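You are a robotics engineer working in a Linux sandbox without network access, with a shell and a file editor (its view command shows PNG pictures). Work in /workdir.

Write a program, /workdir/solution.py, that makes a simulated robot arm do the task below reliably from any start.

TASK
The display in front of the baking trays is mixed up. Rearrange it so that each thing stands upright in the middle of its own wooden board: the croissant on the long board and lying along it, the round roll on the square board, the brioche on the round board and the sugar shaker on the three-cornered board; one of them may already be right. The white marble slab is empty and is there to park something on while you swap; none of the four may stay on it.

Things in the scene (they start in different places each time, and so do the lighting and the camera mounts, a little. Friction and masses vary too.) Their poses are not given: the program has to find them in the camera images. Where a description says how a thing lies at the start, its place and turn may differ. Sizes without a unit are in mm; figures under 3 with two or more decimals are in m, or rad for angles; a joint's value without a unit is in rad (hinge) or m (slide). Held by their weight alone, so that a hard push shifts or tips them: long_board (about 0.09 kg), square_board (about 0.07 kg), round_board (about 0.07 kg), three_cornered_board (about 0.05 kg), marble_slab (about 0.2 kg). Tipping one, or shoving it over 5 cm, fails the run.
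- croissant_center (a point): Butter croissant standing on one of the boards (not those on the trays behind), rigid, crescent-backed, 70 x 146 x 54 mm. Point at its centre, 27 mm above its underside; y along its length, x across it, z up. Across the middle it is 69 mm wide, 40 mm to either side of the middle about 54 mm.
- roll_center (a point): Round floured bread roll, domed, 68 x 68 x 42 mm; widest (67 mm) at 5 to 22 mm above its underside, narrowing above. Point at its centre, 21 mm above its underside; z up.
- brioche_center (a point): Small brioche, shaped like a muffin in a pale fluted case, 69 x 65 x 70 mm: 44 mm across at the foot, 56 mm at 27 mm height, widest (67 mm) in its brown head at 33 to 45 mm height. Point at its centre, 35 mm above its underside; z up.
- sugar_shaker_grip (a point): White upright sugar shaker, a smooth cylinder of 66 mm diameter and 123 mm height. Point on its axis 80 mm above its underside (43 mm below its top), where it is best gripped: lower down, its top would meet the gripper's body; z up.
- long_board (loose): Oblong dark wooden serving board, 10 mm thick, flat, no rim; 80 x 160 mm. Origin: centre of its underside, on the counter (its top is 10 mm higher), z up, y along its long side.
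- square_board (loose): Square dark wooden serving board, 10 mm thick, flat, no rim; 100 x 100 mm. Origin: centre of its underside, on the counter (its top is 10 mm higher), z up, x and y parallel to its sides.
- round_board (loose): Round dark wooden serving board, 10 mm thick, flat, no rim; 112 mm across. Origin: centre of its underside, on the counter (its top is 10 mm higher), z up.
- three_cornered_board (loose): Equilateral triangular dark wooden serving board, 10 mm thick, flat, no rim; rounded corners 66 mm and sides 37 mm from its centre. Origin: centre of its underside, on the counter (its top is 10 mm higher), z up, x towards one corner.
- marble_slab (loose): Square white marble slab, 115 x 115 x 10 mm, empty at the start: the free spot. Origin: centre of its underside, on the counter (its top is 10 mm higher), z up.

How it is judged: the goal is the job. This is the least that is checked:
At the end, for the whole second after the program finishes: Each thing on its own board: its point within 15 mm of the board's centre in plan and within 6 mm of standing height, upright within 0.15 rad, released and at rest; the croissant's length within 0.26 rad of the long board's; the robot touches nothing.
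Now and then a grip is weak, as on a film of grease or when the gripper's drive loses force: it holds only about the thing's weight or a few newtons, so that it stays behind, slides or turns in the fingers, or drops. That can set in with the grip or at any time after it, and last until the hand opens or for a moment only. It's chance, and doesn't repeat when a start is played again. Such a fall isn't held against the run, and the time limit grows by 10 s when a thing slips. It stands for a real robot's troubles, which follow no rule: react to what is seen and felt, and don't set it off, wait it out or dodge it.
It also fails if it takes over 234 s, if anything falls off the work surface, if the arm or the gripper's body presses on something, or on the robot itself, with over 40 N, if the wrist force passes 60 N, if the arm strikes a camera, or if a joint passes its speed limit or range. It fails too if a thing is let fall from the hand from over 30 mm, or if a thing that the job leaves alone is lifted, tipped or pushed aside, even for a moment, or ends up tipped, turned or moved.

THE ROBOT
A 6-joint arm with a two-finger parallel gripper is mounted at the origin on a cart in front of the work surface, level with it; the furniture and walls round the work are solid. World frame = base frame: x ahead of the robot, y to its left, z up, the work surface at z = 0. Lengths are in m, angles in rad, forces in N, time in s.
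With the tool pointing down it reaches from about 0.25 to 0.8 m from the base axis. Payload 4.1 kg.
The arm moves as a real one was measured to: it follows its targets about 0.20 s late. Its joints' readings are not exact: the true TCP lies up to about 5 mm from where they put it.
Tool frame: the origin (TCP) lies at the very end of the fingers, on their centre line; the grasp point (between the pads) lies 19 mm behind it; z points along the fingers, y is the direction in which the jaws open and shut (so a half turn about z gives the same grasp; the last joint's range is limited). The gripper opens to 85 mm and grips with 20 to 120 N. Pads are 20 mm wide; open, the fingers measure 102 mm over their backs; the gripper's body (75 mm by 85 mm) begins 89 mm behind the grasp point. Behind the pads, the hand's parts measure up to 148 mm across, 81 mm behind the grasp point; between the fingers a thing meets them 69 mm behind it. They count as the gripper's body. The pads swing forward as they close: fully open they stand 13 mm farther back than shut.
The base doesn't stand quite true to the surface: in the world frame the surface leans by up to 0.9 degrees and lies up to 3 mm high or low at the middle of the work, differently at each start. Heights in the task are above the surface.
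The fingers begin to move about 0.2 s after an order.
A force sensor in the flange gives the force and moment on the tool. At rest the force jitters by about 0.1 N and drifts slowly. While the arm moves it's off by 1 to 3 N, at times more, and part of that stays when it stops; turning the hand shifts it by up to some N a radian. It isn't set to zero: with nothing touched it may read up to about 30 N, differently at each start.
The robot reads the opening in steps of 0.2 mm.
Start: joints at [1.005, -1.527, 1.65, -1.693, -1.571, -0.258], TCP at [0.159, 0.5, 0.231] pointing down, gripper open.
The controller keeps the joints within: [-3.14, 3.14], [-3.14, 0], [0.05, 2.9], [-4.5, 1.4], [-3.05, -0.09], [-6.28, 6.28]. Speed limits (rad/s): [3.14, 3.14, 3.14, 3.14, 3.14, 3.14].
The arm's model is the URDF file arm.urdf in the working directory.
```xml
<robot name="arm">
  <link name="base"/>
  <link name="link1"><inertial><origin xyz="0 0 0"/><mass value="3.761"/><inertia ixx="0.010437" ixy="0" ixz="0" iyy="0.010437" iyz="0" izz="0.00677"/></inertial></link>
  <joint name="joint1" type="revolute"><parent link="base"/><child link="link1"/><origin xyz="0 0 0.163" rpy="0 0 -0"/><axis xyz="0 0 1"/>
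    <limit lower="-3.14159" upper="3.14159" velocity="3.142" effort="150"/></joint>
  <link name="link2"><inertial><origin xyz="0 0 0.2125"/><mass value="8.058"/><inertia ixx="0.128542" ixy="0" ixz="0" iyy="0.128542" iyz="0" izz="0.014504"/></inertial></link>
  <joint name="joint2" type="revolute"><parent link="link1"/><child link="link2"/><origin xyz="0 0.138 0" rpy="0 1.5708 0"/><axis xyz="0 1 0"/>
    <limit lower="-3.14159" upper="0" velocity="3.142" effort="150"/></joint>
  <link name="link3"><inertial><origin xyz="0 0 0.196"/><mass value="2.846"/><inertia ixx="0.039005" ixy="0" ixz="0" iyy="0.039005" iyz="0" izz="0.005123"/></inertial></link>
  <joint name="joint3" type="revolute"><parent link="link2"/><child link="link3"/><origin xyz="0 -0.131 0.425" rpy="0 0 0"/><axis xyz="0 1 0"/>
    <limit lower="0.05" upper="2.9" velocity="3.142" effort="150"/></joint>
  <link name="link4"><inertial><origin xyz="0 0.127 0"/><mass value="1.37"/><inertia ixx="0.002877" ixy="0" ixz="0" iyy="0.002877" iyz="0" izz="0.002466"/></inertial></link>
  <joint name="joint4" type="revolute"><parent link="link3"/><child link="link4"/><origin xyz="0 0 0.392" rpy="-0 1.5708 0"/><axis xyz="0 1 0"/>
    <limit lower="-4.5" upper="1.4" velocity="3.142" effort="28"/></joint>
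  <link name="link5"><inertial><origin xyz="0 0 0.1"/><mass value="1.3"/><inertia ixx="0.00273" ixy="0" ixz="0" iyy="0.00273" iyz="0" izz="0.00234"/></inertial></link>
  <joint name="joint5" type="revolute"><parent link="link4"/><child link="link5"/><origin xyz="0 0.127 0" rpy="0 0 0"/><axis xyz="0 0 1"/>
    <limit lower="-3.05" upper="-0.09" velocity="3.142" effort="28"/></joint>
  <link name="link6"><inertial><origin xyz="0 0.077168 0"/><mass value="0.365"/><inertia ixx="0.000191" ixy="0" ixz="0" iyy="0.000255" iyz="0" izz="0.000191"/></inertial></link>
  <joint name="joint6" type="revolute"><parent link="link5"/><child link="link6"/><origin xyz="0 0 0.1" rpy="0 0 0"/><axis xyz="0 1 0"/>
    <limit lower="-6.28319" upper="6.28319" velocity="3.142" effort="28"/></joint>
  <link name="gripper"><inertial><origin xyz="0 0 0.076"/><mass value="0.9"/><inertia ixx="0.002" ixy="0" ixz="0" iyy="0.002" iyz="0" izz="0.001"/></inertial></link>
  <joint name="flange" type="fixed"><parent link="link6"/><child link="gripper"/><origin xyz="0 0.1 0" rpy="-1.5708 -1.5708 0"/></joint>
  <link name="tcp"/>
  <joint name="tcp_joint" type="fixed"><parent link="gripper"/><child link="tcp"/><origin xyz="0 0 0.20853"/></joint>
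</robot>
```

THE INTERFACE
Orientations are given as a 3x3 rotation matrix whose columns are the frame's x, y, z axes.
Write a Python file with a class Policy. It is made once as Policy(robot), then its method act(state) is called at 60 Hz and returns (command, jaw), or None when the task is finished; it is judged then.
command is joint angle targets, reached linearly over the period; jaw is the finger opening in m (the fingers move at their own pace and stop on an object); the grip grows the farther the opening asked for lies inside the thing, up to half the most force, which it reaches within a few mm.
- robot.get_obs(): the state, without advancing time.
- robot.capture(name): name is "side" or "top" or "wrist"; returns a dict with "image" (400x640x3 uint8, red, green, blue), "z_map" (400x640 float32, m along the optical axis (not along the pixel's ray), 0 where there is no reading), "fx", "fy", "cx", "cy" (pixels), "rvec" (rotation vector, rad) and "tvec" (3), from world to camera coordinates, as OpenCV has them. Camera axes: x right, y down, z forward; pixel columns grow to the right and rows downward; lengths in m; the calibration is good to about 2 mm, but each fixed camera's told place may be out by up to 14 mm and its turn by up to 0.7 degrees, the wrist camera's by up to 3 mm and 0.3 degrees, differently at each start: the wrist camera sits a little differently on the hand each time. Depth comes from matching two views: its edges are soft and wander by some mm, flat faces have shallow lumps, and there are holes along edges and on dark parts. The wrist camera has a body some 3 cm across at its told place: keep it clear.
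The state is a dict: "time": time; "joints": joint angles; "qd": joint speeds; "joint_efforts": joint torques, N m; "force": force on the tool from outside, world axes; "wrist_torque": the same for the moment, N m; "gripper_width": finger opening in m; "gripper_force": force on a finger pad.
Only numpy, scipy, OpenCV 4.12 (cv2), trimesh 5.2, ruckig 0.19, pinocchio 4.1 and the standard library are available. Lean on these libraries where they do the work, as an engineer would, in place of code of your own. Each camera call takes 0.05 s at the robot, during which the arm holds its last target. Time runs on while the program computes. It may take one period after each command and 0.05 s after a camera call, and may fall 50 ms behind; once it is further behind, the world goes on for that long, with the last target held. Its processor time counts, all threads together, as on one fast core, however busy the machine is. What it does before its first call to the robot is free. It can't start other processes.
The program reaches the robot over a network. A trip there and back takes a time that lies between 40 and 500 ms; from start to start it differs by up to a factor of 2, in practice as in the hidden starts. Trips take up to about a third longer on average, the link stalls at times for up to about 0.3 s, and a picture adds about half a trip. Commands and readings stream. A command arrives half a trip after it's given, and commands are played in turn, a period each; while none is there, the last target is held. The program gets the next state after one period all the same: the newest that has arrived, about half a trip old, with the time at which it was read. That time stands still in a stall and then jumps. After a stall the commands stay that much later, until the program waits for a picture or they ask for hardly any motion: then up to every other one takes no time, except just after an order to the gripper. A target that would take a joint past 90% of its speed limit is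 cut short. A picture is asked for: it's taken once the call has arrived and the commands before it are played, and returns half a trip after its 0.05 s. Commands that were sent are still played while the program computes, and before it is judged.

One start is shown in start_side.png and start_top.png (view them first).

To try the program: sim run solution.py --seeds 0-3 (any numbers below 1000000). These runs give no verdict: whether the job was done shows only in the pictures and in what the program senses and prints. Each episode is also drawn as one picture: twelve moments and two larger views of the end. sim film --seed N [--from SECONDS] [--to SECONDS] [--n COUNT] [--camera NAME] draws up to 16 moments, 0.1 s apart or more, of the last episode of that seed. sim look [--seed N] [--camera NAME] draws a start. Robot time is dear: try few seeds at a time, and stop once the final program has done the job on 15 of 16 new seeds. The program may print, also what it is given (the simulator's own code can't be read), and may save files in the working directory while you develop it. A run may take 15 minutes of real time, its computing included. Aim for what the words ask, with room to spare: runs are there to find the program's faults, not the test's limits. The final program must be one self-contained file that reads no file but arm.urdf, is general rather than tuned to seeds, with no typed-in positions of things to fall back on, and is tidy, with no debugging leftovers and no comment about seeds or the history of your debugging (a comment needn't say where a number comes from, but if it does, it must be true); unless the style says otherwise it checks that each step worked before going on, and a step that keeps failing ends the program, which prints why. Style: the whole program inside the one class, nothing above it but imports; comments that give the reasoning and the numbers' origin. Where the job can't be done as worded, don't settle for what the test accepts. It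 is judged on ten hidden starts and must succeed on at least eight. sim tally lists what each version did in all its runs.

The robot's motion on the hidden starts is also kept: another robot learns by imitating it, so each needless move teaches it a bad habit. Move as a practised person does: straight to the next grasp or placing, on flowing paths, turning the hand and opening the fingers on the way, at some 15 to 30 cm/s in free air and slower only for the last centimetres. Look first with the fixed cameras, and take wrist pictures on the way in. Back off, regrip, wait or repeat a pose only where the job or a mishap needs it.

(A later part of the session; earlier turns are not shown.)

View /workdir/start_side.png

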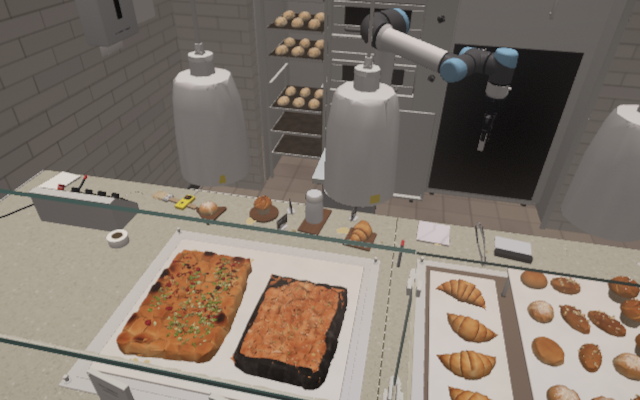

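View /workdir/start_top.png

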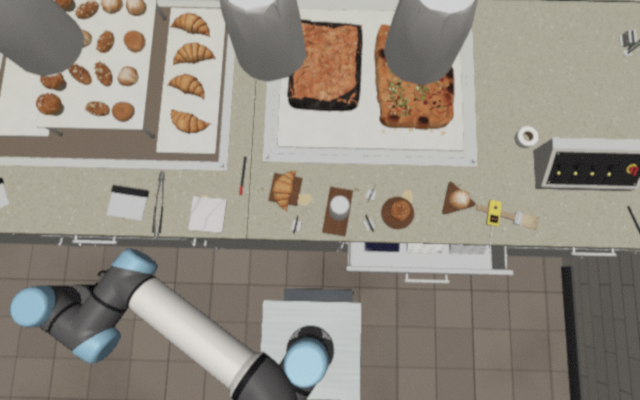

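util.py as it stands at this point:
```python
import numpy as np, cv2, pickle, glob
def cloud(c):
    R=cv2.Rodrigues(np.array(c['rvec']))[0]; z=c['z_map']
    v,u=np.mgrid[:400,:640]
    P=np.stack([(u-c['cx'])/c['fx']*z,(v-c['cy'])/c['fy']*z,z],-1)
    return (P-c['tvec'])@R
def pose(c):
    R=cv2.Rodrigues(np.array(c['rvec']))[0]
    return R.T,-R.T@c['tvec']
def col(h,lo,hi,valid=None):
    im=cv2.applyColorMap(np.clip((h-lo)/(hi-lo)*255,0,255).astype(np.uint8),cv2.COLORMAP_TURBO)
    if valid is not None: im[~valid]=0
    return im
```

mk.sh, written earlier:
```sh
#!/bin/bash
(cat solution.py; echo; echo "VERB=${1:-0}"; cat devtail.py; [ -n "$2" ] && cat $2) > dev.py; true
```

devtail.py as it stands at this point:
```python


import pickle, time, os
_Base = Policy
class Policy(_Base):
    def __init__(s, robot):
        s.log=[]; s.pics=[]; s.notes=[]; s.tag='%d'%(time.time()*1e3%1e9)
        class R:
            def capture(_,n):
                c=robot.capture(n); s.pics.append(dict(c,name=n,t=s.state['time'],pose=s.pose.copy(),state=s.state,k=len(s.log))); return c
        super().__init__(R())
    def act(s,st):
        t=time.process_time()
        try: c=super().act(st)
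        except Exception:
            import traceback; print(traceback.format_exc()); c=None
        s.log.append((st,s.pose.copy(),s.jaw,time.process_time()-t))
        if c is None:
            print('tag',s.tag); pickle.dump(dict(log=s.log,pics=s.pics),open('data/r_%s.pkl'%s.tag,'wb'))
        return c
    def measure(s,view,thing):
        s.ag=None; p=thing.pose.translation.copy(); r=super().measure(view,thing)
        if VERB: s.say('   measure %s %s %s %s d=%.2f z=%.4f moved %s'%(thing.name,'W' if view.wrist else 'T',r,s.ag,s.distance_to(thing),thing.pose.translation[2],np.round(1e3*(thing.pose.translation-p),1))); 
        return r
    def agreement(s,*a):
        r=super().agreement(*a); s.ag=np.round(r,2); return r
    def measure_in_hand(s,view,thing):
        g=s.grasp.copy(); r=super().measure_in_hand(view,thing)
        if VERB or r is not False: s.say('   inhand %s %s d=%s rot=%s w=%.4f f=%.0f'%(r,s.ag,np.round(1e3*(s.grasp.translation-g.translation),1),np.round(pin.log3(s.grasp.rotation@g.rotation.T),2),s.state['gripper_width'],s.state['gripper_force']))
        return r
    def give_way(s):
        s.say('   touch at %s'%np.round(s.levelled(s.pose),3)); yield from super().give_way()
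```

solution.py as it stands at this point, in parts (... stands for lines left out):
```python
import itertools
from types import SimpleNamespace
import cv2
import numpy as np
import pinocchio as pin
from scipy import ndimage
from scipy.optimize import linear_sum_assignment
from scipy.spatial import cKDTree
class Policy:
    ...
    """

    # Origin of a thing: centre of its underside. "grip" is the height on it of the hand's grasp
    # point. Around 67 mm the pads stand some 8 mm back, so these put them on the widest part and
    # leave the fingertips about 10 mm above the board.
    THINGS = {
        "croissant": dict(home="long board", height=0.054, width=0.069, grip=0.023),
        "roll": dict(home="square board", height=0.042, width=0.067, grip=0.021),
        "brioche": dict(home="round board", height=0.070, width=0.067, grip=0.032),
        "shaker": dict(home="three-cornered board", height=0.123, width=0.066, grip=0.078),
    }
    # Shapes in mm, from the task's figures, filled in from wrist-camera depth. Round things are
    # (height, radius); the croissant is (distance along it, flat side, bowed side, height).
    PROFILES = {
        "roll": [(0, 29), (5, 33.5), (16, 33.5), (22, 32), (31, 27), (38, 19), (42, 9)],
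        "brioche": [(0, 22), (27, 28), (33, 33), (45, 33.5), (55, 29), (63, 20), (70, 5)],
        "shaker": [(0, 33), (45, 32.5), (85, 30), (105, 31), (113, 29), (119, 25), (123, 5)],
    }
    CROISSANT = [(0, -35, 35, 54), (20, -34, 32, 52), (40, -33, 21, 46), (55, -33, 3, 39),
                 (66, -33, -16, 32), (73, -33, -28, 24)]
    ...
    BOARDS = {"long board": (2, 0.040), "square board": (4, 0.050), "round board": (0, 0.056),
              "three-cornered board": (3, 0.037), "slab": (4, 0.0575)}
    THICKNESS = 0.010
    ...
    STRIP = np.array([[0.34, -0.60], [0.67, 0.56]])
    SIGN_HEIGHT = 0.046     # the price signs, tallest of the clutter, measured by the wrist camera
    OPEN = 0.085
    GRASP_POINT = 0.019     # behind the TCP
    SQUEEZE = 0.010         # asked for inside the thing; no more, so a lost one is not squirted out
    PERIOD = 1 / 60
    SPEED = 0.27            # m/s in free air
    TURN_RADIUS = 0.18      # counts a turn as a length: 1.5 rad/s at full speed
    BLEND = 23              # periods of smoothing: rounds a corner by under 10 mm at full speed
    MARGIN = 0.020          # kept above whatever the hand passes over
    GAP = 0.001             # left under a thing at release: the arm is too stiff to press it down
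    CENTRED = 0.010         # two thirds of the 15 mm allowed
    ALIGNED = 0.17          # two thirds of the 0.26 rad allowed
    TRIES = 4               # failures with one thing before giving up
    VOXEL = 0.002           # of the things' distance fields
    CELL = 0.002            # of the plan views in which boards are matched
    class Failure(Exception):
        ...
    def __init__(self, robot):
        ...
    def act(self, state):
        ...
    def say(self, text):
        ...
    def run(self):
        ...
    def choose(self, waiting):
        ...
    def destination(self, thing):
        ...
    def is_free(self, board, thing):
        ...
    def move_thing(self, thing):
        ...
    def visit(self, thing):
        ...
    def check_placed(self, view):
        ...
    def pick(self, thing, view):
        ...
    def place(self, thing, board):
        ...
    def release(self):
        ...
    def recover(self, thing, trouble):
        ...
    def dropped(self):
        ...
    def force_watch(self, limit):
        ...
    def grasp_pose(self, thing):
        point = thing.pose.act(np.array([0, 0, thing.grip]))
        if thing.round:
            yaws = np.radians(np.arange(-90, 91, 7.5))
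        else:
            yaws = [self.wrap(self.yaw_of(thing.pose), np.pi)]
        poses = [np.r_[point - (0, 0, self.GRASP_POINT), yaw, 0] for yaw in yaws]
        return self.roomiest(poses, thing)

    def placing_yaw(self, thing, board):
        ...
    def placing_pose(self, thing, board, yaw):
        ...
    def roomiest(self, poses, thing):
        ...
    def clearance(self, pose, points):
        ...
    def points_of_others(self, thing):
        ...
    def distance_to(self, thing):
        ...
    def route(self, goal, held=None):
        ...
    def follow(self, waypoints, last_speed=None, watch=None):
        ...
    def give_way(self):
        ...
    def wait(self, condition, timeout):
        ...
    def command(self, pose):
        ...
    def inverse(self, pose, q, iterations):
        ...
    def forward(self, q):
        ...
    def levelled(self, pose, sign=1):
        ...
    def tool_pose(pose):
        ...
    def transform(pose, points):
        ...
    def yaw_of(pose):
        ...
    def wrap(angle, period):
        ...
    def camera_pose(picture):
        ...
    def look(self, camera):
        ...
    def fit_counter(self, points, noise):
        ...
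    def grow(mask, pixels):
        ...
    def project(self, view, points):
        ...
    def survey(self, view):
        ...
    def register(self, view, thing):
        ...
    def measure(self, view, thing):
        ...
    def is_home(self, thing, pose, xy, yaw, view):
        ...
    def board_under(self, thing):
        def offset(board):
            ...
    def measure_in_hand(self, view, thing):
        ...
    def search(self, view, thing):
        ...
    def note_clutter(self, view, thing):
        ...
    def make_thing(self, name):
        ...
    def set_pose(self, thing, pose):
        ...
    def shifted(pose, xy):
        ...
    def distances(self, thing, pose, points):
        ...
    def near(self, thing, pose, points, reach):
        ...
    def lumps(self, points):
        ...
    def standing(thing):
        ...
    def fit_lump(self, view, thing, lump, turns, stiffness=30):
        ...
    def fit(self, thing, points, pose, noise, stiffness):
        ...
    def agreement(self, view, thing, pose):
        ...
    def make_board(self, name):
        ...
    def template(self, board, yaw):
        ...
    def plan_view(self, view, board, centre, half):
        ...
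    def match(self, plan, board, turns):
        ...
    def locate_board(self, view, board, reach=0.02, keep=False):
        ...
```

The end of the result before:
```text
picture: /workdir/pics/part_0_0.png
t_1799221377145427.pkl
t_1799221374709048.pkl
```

```bash
cd /workdir; python3 - <<'E'
s=open('solution.py').read()
s=s.replace("yaws = [self.wrap(self.yaw_of(thing.pose), np.pi)]","yaws = [self.wrap(self.yaw_of(thing.pose) + np.pi / 2, np.pi)]")
s=s.replace("height=0.123, width=0.066","height=0.123, width=0.059").replace("height=0.042, width=0.067","height=0.042, width=0.065")
open('solution.py','w').write(s)
s=open('devtail.py').read()
s=s.replace("""thing.pose.translation-p),1))); ""","""thing.pose.translation-p),1))+(' off %s'%np.round(1e3*(thing.pose.translation[:2]-s.board_under(thing).xy),1) if s.board_under(thing) else ''))""")
open('devtail.py','w').write(s)
E
./mk.sh 1; sim run dev.py --seeds 0-2
```

```text
seed 0: ran (43.59 s, 0.27 s of it while the program computed)
  peaks (forces smoothed over 0.04 s; joint_speed as a share of its limit): {'wrist_N': 24.68, 'joint_speed': 0.27}
  printed:
      0.0 s  the croissant stands on the square board
      0.0 s  the roll stands on the three-cornered board
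      0.0 s  the brioche stands on the round board
      0.0 s  the shaker stands on the long board
      3.1 s     measure roll W True [0.98 1.  ] d=0.01 z=0.0101 moved [7.4 6.5 2.3] off [ 1.6 -1.4]
      3.1 s  the brioche is 12 mm from its board's centre
      3.1 s     measure brioche W True [0.97 1.  ] d=0.21 z=0.0080 moved [-3.7  3.1  5.4] off [9.1 7.8]
      3.1 s  roll to the slab
      8.3 s     inhand False [0.97 1.  ] d=[-0.6  1.3  1.3] rot=[-0.  0.  0.] w=0.0637 f=66
     11.7 s     measure shaker W True [1. 1.] d=0.01 z=0.0096 moved [ 6.3 -1.1  3.5] off [ 3.5 -1.7]
     11.7 s     measure roll W True [0.96 0.99] d=0.18 z=0.0103 moved [ 1.3  3.7 -0.7] off [1.3 3.7]
     11.7 s  shaker to the three-cornered board
     15.8 s     inhand False [1. 1.] d=[0.2 2.  1. ] rot=[ 0. -0.  0.] w=0.0588 f=65
     19.2 s     measure croissant W True [0.85 0.99] d=0.01 z=0.0075 moved [-6.3 -1.3  0.1] off [-0.1  4.5]
     19.2 s  the shaker is 5 mm from its board's centre
     19.2 s     measure shaker W True [1. 1.] d=0.12 z=0.0096 moved [-4.8  2.5 -1.4] off [-4.8  2.5]
     19.2 s  croissant to the long board
     22.8 s     inhand False [0.88 0.98] d=[ 0.5 -1.1  0.7] rot=[ 0.    0.   -0.02] w=0.0642 f=66
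     26.1 s     measure roll W True [0.95 1.  ] d=0.00 z=0.0102 moved [-1.  -2.8 -0.1] off [1.3 0.4]
     26.1 s  the croissant is 2 mm from its board's centre
     26.1 s     measure croissant W True [0.86 0.99] d=0.18 z=0.0086 moved [-1.1  1.7 -2.4] off [-1.1  1.7]
     26.1 s  roll to the square board
     30.6 s     inhand False [0.97 1.  ] d=[-0.6  1.   1.3] rot=[-0. -0. -0.] w=0.0637 f=66
     34.9 s     measure brioche W True [0.97 0.98] d=0.00 z=0.0076 moved [ 0.5 -1.6 -0.4] off [9.6 6.9]
     34.9 s     measure roll W False None d=0.33 z=0.0110 moved [0. 0. 0.] off [-0. -0.]
     34.9 s  the roll is 2 mm from its board's centre
     34.9 s     measure roll T True [0.97 0.99] d=0.33 z=0.0072 moved [-1.3  1.1 -3.8] off [-1.3  1.1]
     34.9 s  brioche to the round board
     38.2 s     inhand False [0.97 1.  ] d=[0.  1.6 1.1] rot=[-0.  0. -0.] w=0.0608 f=63
     38.7 s     touch at [0.485 0.399 0.052 0.    0.   ]
     40.1 s     measure brioche W False [0.   0.96] d=0.00 z=0.0369 moved [0. 0. 0.] off [ 0.5 -1. ]
     40.1 s     measure brioche W False [0.   0.96] d=0.00 z=0.0369 moved [0. 0. 0.] off [ 0.4 -1. ]
     40.1 s     measure brioche T False [0. 0.] d=0.00 z=0.0369 moved [0. 0. 0.] off [ 0.4 -1. ]
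     41.6 s     measure brioche W True [0.9  0.98] d=0.00 z=0.0076 moved [ 0.4 -0.  -0.1] off [-4.8  0.6]
     41.6 s  all four stand on their own boards
    tag 221673789
seed 1: ran (52.54 s, 0.28 s of it while the program computed)
  peaks (forces smoothed over 0.04 s; joint_speed as a share of its limit): {'wrist_N': 20.06, 'joint_speed': 0.25}
  printed:
      0.0 s  the croissant stands on the square board
      0.0 s  the roll stands on the round board
      0.0 s  the brioche stands on the three-cornered board
      0.0 s  the shaker stands on the long board
      3.3 s     measure brioche W True [0.96 0.97] d=0.01 z=0.0079 moved [-4.   7.5  3.5] off [-1.  -1.9]
      3.3 s  brioche to the slab
      8.3 s     inhand False [1. 1.] d=[ 0.3 -2.8  0.5] rot=[-0.  0.  0.] w=0.0639 f=66
     13.8 s     measure shaker W True [1. 1.] d=0.00 z=0.0100 moved [ 1.6 -3.2  0.2] off [-1.7 -0.2]
     13.8 s     measure brioche W False None d=0.72 z=0.0110 moved [0. 0. 0.] off [-0. -0.]
     13.8 s     measure brioche T True [0.85 0.99] d=0.72 z=0.0069 moved [-3.3 -1.7 -4.1] off [-3.3 -1.7]
     13.8 s  shaker to the three-cornered board
     18.1 s     inhand False [1. 1.] d=[0.6 0.  0.9] rot=[ 0. -0.  0.] w=0.0586 f=64
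     21.8 s     measure croissant W True [0.85 0.99] d=0.01 z=0.0076 moved [0.2 5.1 3.8] off [-0.1  6.5]
     21.8 s  the shaker is 4 mm from its board's centre
     21.8 s     measure shaker W True [1.  0.5] d=0.24 z=0.0181 moved [-3.3  2.4  7. ] off [-3.3  2.4]
     21.8 s  croissant to the long board
     26.6 s     inhand True [0.89 0.98] d=[-2.1 -5.7  0.1] rot=[0.   0.   0.01] w=0.0644 f=66
     33.9 s     measure roll W True [0.98 0.98] d=0.00 z=0.0106 moved [2.4 2.9 1.6] off [ 1.9 -2.4]
     33.9 s     measure croissant W False None d=0.91 z=0.0110 moved [0. 0. 0.] off [-0.  0.]
     33.9 s     measure croissant T False [0.67 0.98] d=0.91 z=0.0110 moved [0. 0. 0.] off [-0.  0.]
     33.9 s  roll to the square board
     39.1 s     inhand False [0.99 1.  ] d=[ 0.8 -3.   1. ] rot=[0. 0. 0.] w=0.0581 f=64
     42.9 s     measure brioche W True [0.98 1.  ] d=0.00 z=0.0079 moved [1.6 0.4 1. ] off [ 0.2 -1.8]
     42.9 s     measure croissant W False None d=0.72 z=0.0110 moved [0. 0. 0.] off [-0.  0.]
     42.9 s     measure croissant T False [0.67 0.98] d=0.72 z=0.0110 moved [0. 0. 0.] off [-0.  0.]
     42.9 s  the roll is 4 mm from its board's centre
     42.9 s     measure roll W True [0.97 0.62] d=0.27 z=0.0107 moved [-3.3  1.4 -0.3] off [-3.3  1.4]
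     42.9 s  brioche to the round board
     47.0 s     inhand False [1.   0.99] d=[-0.  -2.7  1.2] rot=[-0.  0.  0.] w=0.0639 f=66
     49.9 s  the brioche is 3 mm from its board's centre
     49.9 s     measure brioche W True [0.98 0.98] d=0.00 z=0.0079 moved [-1.5  2.  -3.1] off [-1.9  1.6]
     49.9 s     measure croissant W False None d=0.90 z=0.0110 moved [0. 0. 0.] off [-0.  0.]
     49.9 s  the croissant is 6 mm from its board's centre
     49.9 s     measure croissant T True [0.86 1.  ] d=0.89 z=0.0048 moved [-0.9 -6.3 -6.2] off [-0.9 -6.3]
     49.9 s  all four stand on their own boards
    tag 221673950
seed 2: ran (47.03 s, 0.27 s of it while the program computed)
  peaks (forces smoothed over 0.04 s; joint_speed as a share of its limit): {'wrist_N': 26.12, 'joint_speed': 0.27}
  printed:
      0.0 s  the croissant stands on the square board
      0.0 s  the roll stands on the round board
      0.0 s  the brioche stands on the three-cornered board
      0.0 s  the shaker stands on the long board
      3.2 s     measure shaker W True [1. 1.] d=0.02 z=0.0098 moved [-4.2 -2.4  2.2] off [2.4 0. ]
      3.2 s  shaker to the slab
      6.9 s     inhand False [1. 1.] d=[-0.1  1.7  1. ] rot=[ 0. -0. -0.] w=0.0590 f=65
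     12.1 s     measure croissant W True [0.87 0.98] d=0.01 z=0.0075 moved [ 7.5  8.2 -1.2] off [4.  4.5]
     12.1 s     measure shaker W False None d=0.68 z=0.0110 moved [0. 0. 0.] off [0. 0.]
     12.1 s     measure shaker T True [0.77 0.92] d=0.69 z=0.0080 moved [-0.6  3.2 -3.1] off [-0.6  3.2]
     12.1 s  croissant to the long board
     17.0 s     inhand False [0.92 0.98] d=[-0.8 -0.1  0.5] rot=[ 0.    0.   -0.04] w=0.0649 f=66
     20.6 s     measure roll W True [0.96 1.  ] d=0.00 z=0.0105 moved [-2.2  1.4  2.7] off [0.8 1.9]
     20.6 s  the croissant is 7 mm from its board's centre
     20.6 s     measure croissant W True [0.88 0.89] d=0.25 z=0.0090 moved [ 0.6  7.2 -2. ] off [0.6 7.2]
     20.6 s  roll to the square board
     24.0 s     inhand False [0.97 1.  ] d=[0.1 2.1 1.8] rot=[ 0. -0. -0.] w=0.0644 f=66
     27.2 s     measure brioche W True [0.98 1.  ] d=0.00 z=0.0079 moved [3.2 2.9 2.7] off [-5.   5.7]
     27.2 s  the roll is 1 mm from its board's centre
     27.2 s     measure roll W True [0.98 0.99] d=0.17 z=0.0105 moved [-0.1 -1.3 -0.5] off [-0.1 -1.3]
     27.2 s  brioche to the round board
     31.3 s     inhand False [0.99 0.99] d=[-0.2 -0.1  1. ] rot=[-0.  0. -0.] w=0.0632 f=65
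     35.8 s     measure shaker W True [1. 1.] d=0.00 z=0.0095 moved [-0.2 -3.   1.6] off [ 0.3 -0.8]
     35.8 s     measure brioche W False None d=0.48 z=0.0110 moved [0. 0. 0.] off [-0.  0.]
     35.8 s  the brioche is 4 mm from its board's centre
     35.8 s     measure brioche T True [0.9 1. ] d=0.49 z=0.0060 moved [ 4.2 -0.  -5. ] off [ 4.2 -0. ]
     35.8 s  shaker to the three-cornered board
     42.2 s     inhand False [1. 1.] d=[0.1 2.1 0.8] rot=[-0. -0. -0.] w=0.0590 f=65
     45.1 s  the shaker is 2 mm from its board's centre
     45.1 s     measure shaker W True [1.   0.98] d=0.00 z=0.0096 moved [-0.8 -0.2 -1.5] off [-1.7 -0.7]
     45.1 s  all four stand on their own boards
    tag 221673852
seed 0 drawn, picture: /workdir/pics/film_30_0.png
seed 1 drawn, picture: /workdir/pics/film_30_1.png
seed 2 drawn, picture: /workdir/pics/film_30_2.png
3 run
```

View /workdir/pics/film_30_0.png

```bash
cd /workdir; cat > plot.py <<'E'
from util import *
import sys, pinocchio as pin
m=pin.buildModelFromUrdf('arm.urdf');da=m.createData()
def fk(q):
    pin.framesForwardKinematics(m,da,q);return da.oMf[m.getFrameId('tcp')].translation.copy()
def plot(tag,t0=0,t1=1e9):
    L=pickle.load(open(f'data/r_{tag}.pkl','rb'))['log'];L=[l for l in L if t0<=l[0]['time']<=t1]
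    t=np.array([l[0]['time'] for l in L]);P=np.array([fk(l[0]['joints']) for l in L]);C=np.array([l[1] for l in L])
    F=np.array([l[0]['force'] for l in L]);F=F-F[0]
    V=np.r_[0,np.linalg.norm(np.diff(C[:,:3],axis=0),axis=1)*60]
    rows=[('z',[P[:,2],C[:,2]]),('v',[V]),('yaw',[C[:,3],C[:,4]]),('F',F.T),('w',[[l[0]['gripper_width'] for l in L],[l[2] for l in L]]),('gf',[[l[0]['gripper_force'] for l in L]])]
    ims=[]
    for n,ys in rows:
        ys=np.array(ys);lo,hi=ys.min(),ys.max()+1e-6;im=np.full((150,1600,3),255,np.uint8)
        X=lambda t_:(t_-t[0])/(t[-1]-t[0])*1599
        for g in range(int(t[0])+1,int(t[-1])+1): cv2.line(im,(int(X(g)),0),(int(X(g)),150),(225,)*3);cv2.putText(im,str(g),(int(X(g)),147),0,.35,(0,0,0))
        for y,c in zip(ys,((0,0,255),(0,150,0),(255,0,0))): cv2.polylines(im,[np.int32(np.c_[X(t),140-(y-lo)/(hi-lo)*130])],False,c)
        cv2.putText(im,'%s %.3f..%.3f'%(n,lo,hi),(5,12),0,.45,(0,0,0));ims.append(im)
    im=np.full((330,1600,3),255,np.uint8);cv2.polylines(im,[np.int32(np.c_[800-P[:,1]*1300,320-P[:,2]*1300])],False,(0,0,0));ims.append(im)
    print('max cpu',sorted([round(l[3],3) for l in L])[-15:])
    return np.vstack(ims)
cv2.imwrite('a.png',plot(sys.argv[1],*map(float,sys.argv[2:])))
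E
python3 plot.py 221673789
```

View /workdir/a.png

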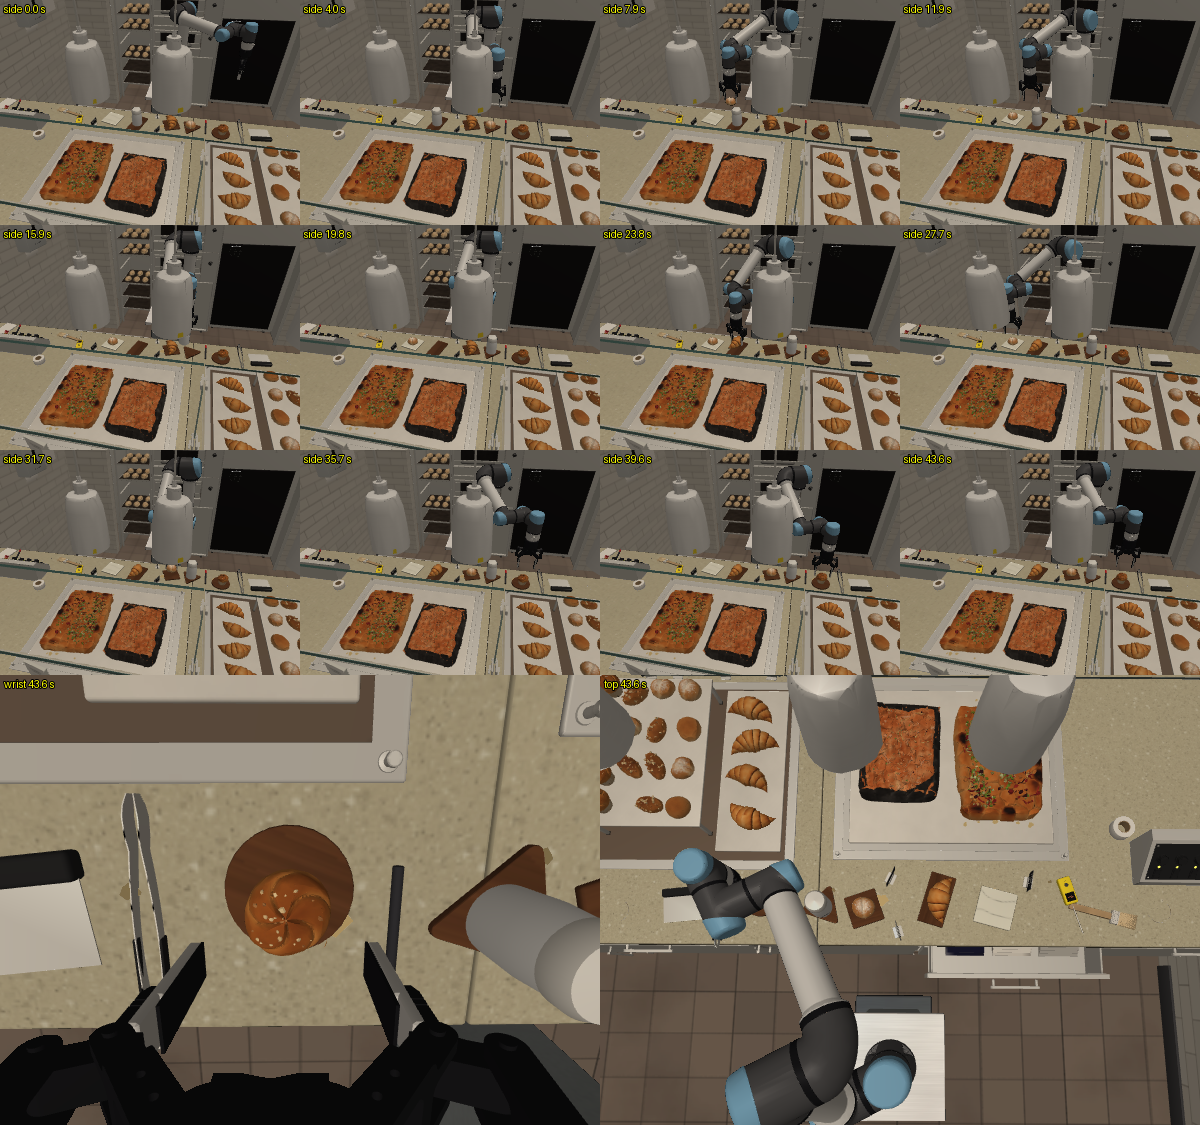

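```text
max cpu [0.002, 0.002, 0.009, 0.01, 0.011, 0.012, 0.017, 0.02, 0.031, 0.033, 0.035, 0.039, 0.042, 0.045, 0.307]
```

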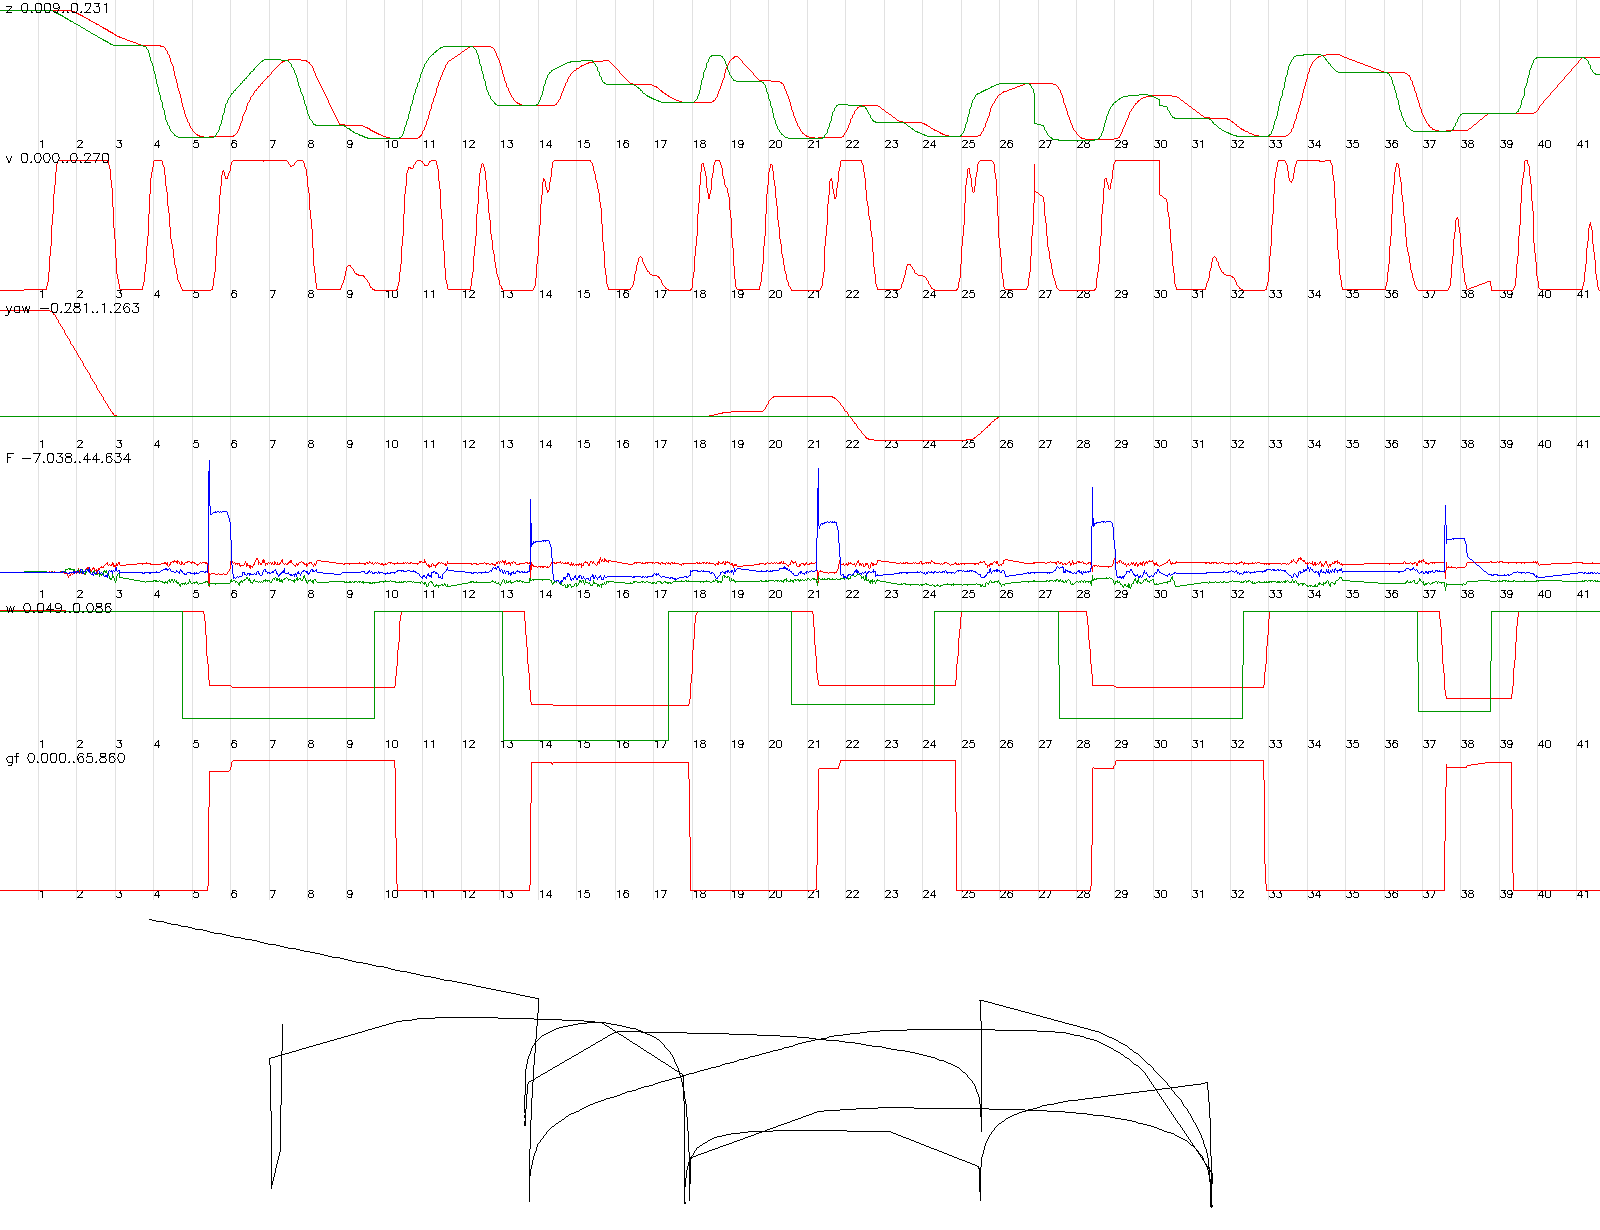

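```bash
cd /workdir; cat > t2.py <<'E'
from util import *
import solution, pinocchio as pin
np.set_printoptions(precision=1,suppress=True,linewidth=200)
class Rb:
    def capture(s,n): return s.p
r=Rb();P=solution.Policy(r);acc={t.name:[] for t in P.things};ims=[]
for f in sorted(glob.glob('data/r_*')):
    d=pickle.load(open(f,'rb'));p=d['pics'][0]
    P.hand_eye=P.camera_pose(p).inverse()*P.forward(d['log'][0][0]['joints'])
    for p in d['pics'][2:]:
        if p['name']!='wrist' or p['state']['gripper_width']<.08: continue
        r.p=p;P.state=p['state'];v=P.look('wrist')
        for l in P.lumps(v.raised):
            dist=np.linalg.norm(l[:,:2].mean(0)-p['pose'][:2])
            if dist>.26: continue
            (pose,sc),t=max(((P.fit_lump(v,t,l,P.standing(t)),t) for t in P.things),key=lambda a:a[0][1])
            if sc<.6: continue
            pose=P.fit(t,P.near(t,pose,v.raised,.012),pose,v.noise,30)
            Q=P.transform(pose.inverse(),P.near(t,pose,v.raised,.012));Q[:,2]+=pose.translation[2]-.01
            acc[t.name].append(Q*1e3)
            if dist<.03:
                print(t.name,round(sc,2),round(pose.translation[2],4))
                if t.name in('croissant','brioche'):
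                    g=np.mgrid[-90:90:.5,-50:50:.5][::-1].reshape(2,-1).T/1e3
                    u,w,_=P.project(v,P.transform(pose,np.c_[g,np.full(len(g),.024 if t.name[0]=='c' else .041)]))
                    im=cv2.remap(p['image'][...,::-1],np.float32(u).reshape(360,200),np.float32(w).reshape(360,200),1)
                    a,b=(70,146) if t.name[0]=='c' else (67,67)
                    cv2.rectangle(im,(100-a,180-b),(100+a,180+b),(255,0,0));ims.append(im)
while len(ims)%6: ims.append(ims[0]*0)
cv2.imwrite('a.png',np.vstack([np.hstack(ims[i:i+6]) for i in range(0,len(ims),6)]))
Q=np.vstack(acc['croissant'])
print('     ',np.arange(-38,39,4.))
for y in range(-72,73,8):
    print('%4d'%y,np.array([np.median(Q[k,2]) if (k:=(abs(Q[:,0]-x)<2)&(abs(Q[:,1]-y)<3)).sum()>5 else 0 for x in range(-38,39,4)]).round().astype(int))
for n in ('roll','brioche','shaker'):
    Q=np.vstack(acc[n]);rr=np.hypot(Q[:,0],Q[:,1])
    print(n,[(x,round(float(np.median(Q[abs(rr-x)<1,2])),1)) for x in range(1,28,4)])
    print(n,[(z,round(float(np.median(rr[abs(Q[:,2]-z)<1])),1)) for z in range(10,int(Q[:,2].max())-6,6)])
E
python3 t2.py
```

View /workdir/a.png

```text
roll 0.87 0.0101
shaker 0.98 0.0095
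croissant 0.76 0.0074
roll 0.85 0.0105
brioche 0.85 0.0077
brioche 0.85 0.0078
brioche 0.88 0.0076
shaker 0.97 0.0098
croissant 0.77 0.0074
roll 0.86 0.0105
brioche 0.92 0.0079
shaker 0.96 0.0095
shaker 0.96 0.0097
brioche 0.87 0.0078
shaker 0.96 0.01
croissant 0.76 0.0076
roll 0.87 0.0106
brioche 0.88 0.0079
brioche 0.9 0.0079
      [-38. -34. -30. -26. -22. -18. -14. -10.  -6.  -2.   2.   6.  10.  14.  18.  22.  26.  30.  34.  38.]
 -72 [ 0 17 16 15 14  0  0  0  0  0  0  0  0  0  0  0  0  0  0  0]
 -64 [ 0 21 23 24 26 26 25 25 20 14  0  0  0  0  0  0  0  0  0  0]
 -56 [ 0 22 26 30 32 33 34 34 33 31 27 24  0  0  0  0  0  0  0  0]
 -48 [ 0 21 26 33 35 37 38 39 39 38 37 33 26 22  0  0  0  0  0  0]
 -40 [ 0 23 28 36 38 40 41 43 44 44 43 42 40 36 30 24 11  0  0  0]
 -32 [ 0 26 33 40 42 45 46 47 47 47 47 46 44 41 37 30 22  0  0  0]
 -24 [ 0 25 37 42 44 46 47 48 49 49 49 48 46 44 42 36 28 23  0  0]
 -16 [29 31 40 44 47 49 51 52 53 53 53 53 52 50 48 45 41 35 28  0]
  -8 [29 36 42 45 47 50 50 52 52 53 53 53 52 51 49 45 42 37 29  0]
   0 [29 37 42 44 47 48 50 51 52 53 52 52 51 50 47 44 41 35 27  0]
   8 [29 36 43 45 47 49 50 52 52 53 52 52 51 50 48 45 41 36 27  0]
  16 [19 27 38 42 45 49 50 51 52 52 53 52 51 50 48 45 41 32 26  0]
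  24 [ 0 26 36 41 43 45 46 47 48 48 48 48 47 45 44 40 33 25 22  0]
  32 [ 0 23 31 39 42 44 45 46 46 46 46 45 43 40 36 31 23  0  0  0]
  40 [ 0 23 30 35 38 40 41 42 43 44 43 41 39 35 30 25  0  0  0  0]
  48 [ 0 21 27 33 36 37 38 39 39 38 37 34 28 21  0  0  0  0  0  0]
  56 [ 0 22 25 31 32 33 35 34 34 33 28 24  0  0  0  0  0  0  0  0]
  64 [ 0 21 22 24 25 26 27 24 22 22  0  0  0  0  0  0  0  0  0  0]
  72 [ 0 13 13 15 14  0  0  0  0  0  0  0  0  0  0  0  0  0  0  0]
roll [(1, 38.5), (5, 39.2), (9, 40.7), (13, 40.4), (17, 38.9), (21, 36.6), (25, 33.3)]
roll [(10, 33.4), (16, 32.9), (22, 31.7), (28, 28.9), (34, 23.9)]
brioche [(1, 68.7), (5, 67.8), (9, 66.2), (13, 64.2), (17, 62.1), (21, 59.6), (25, 56.2)]
brioche [(10, 27.0), (16, 27.3), (22, 30.4), (28, 32.4), (34, 32.8), (40, 33.1), (46, 31.7), (52, 28.5), (58, 23.1), (64, 13.9)]
shaker [(1, 123.0), (5, 122.3), (9, 121.6), (13, 120.8), (17, 120.1), (21, 119.4), (25, 118.4)]
shaker [(10, 32.5), (16, 32.3), (22, 32.3), (28, 32.4), (34, 31.9), (40, 32.1), (46, 32.1), (52, 32.1), (58, 31.9), (64, 31.4), (70, 30.7), (76, 30.2), (82, 29.7), (88, 29.5), (94, 30.4), (100, 30.8), (106, 30.6), (112, 29.3)]
```

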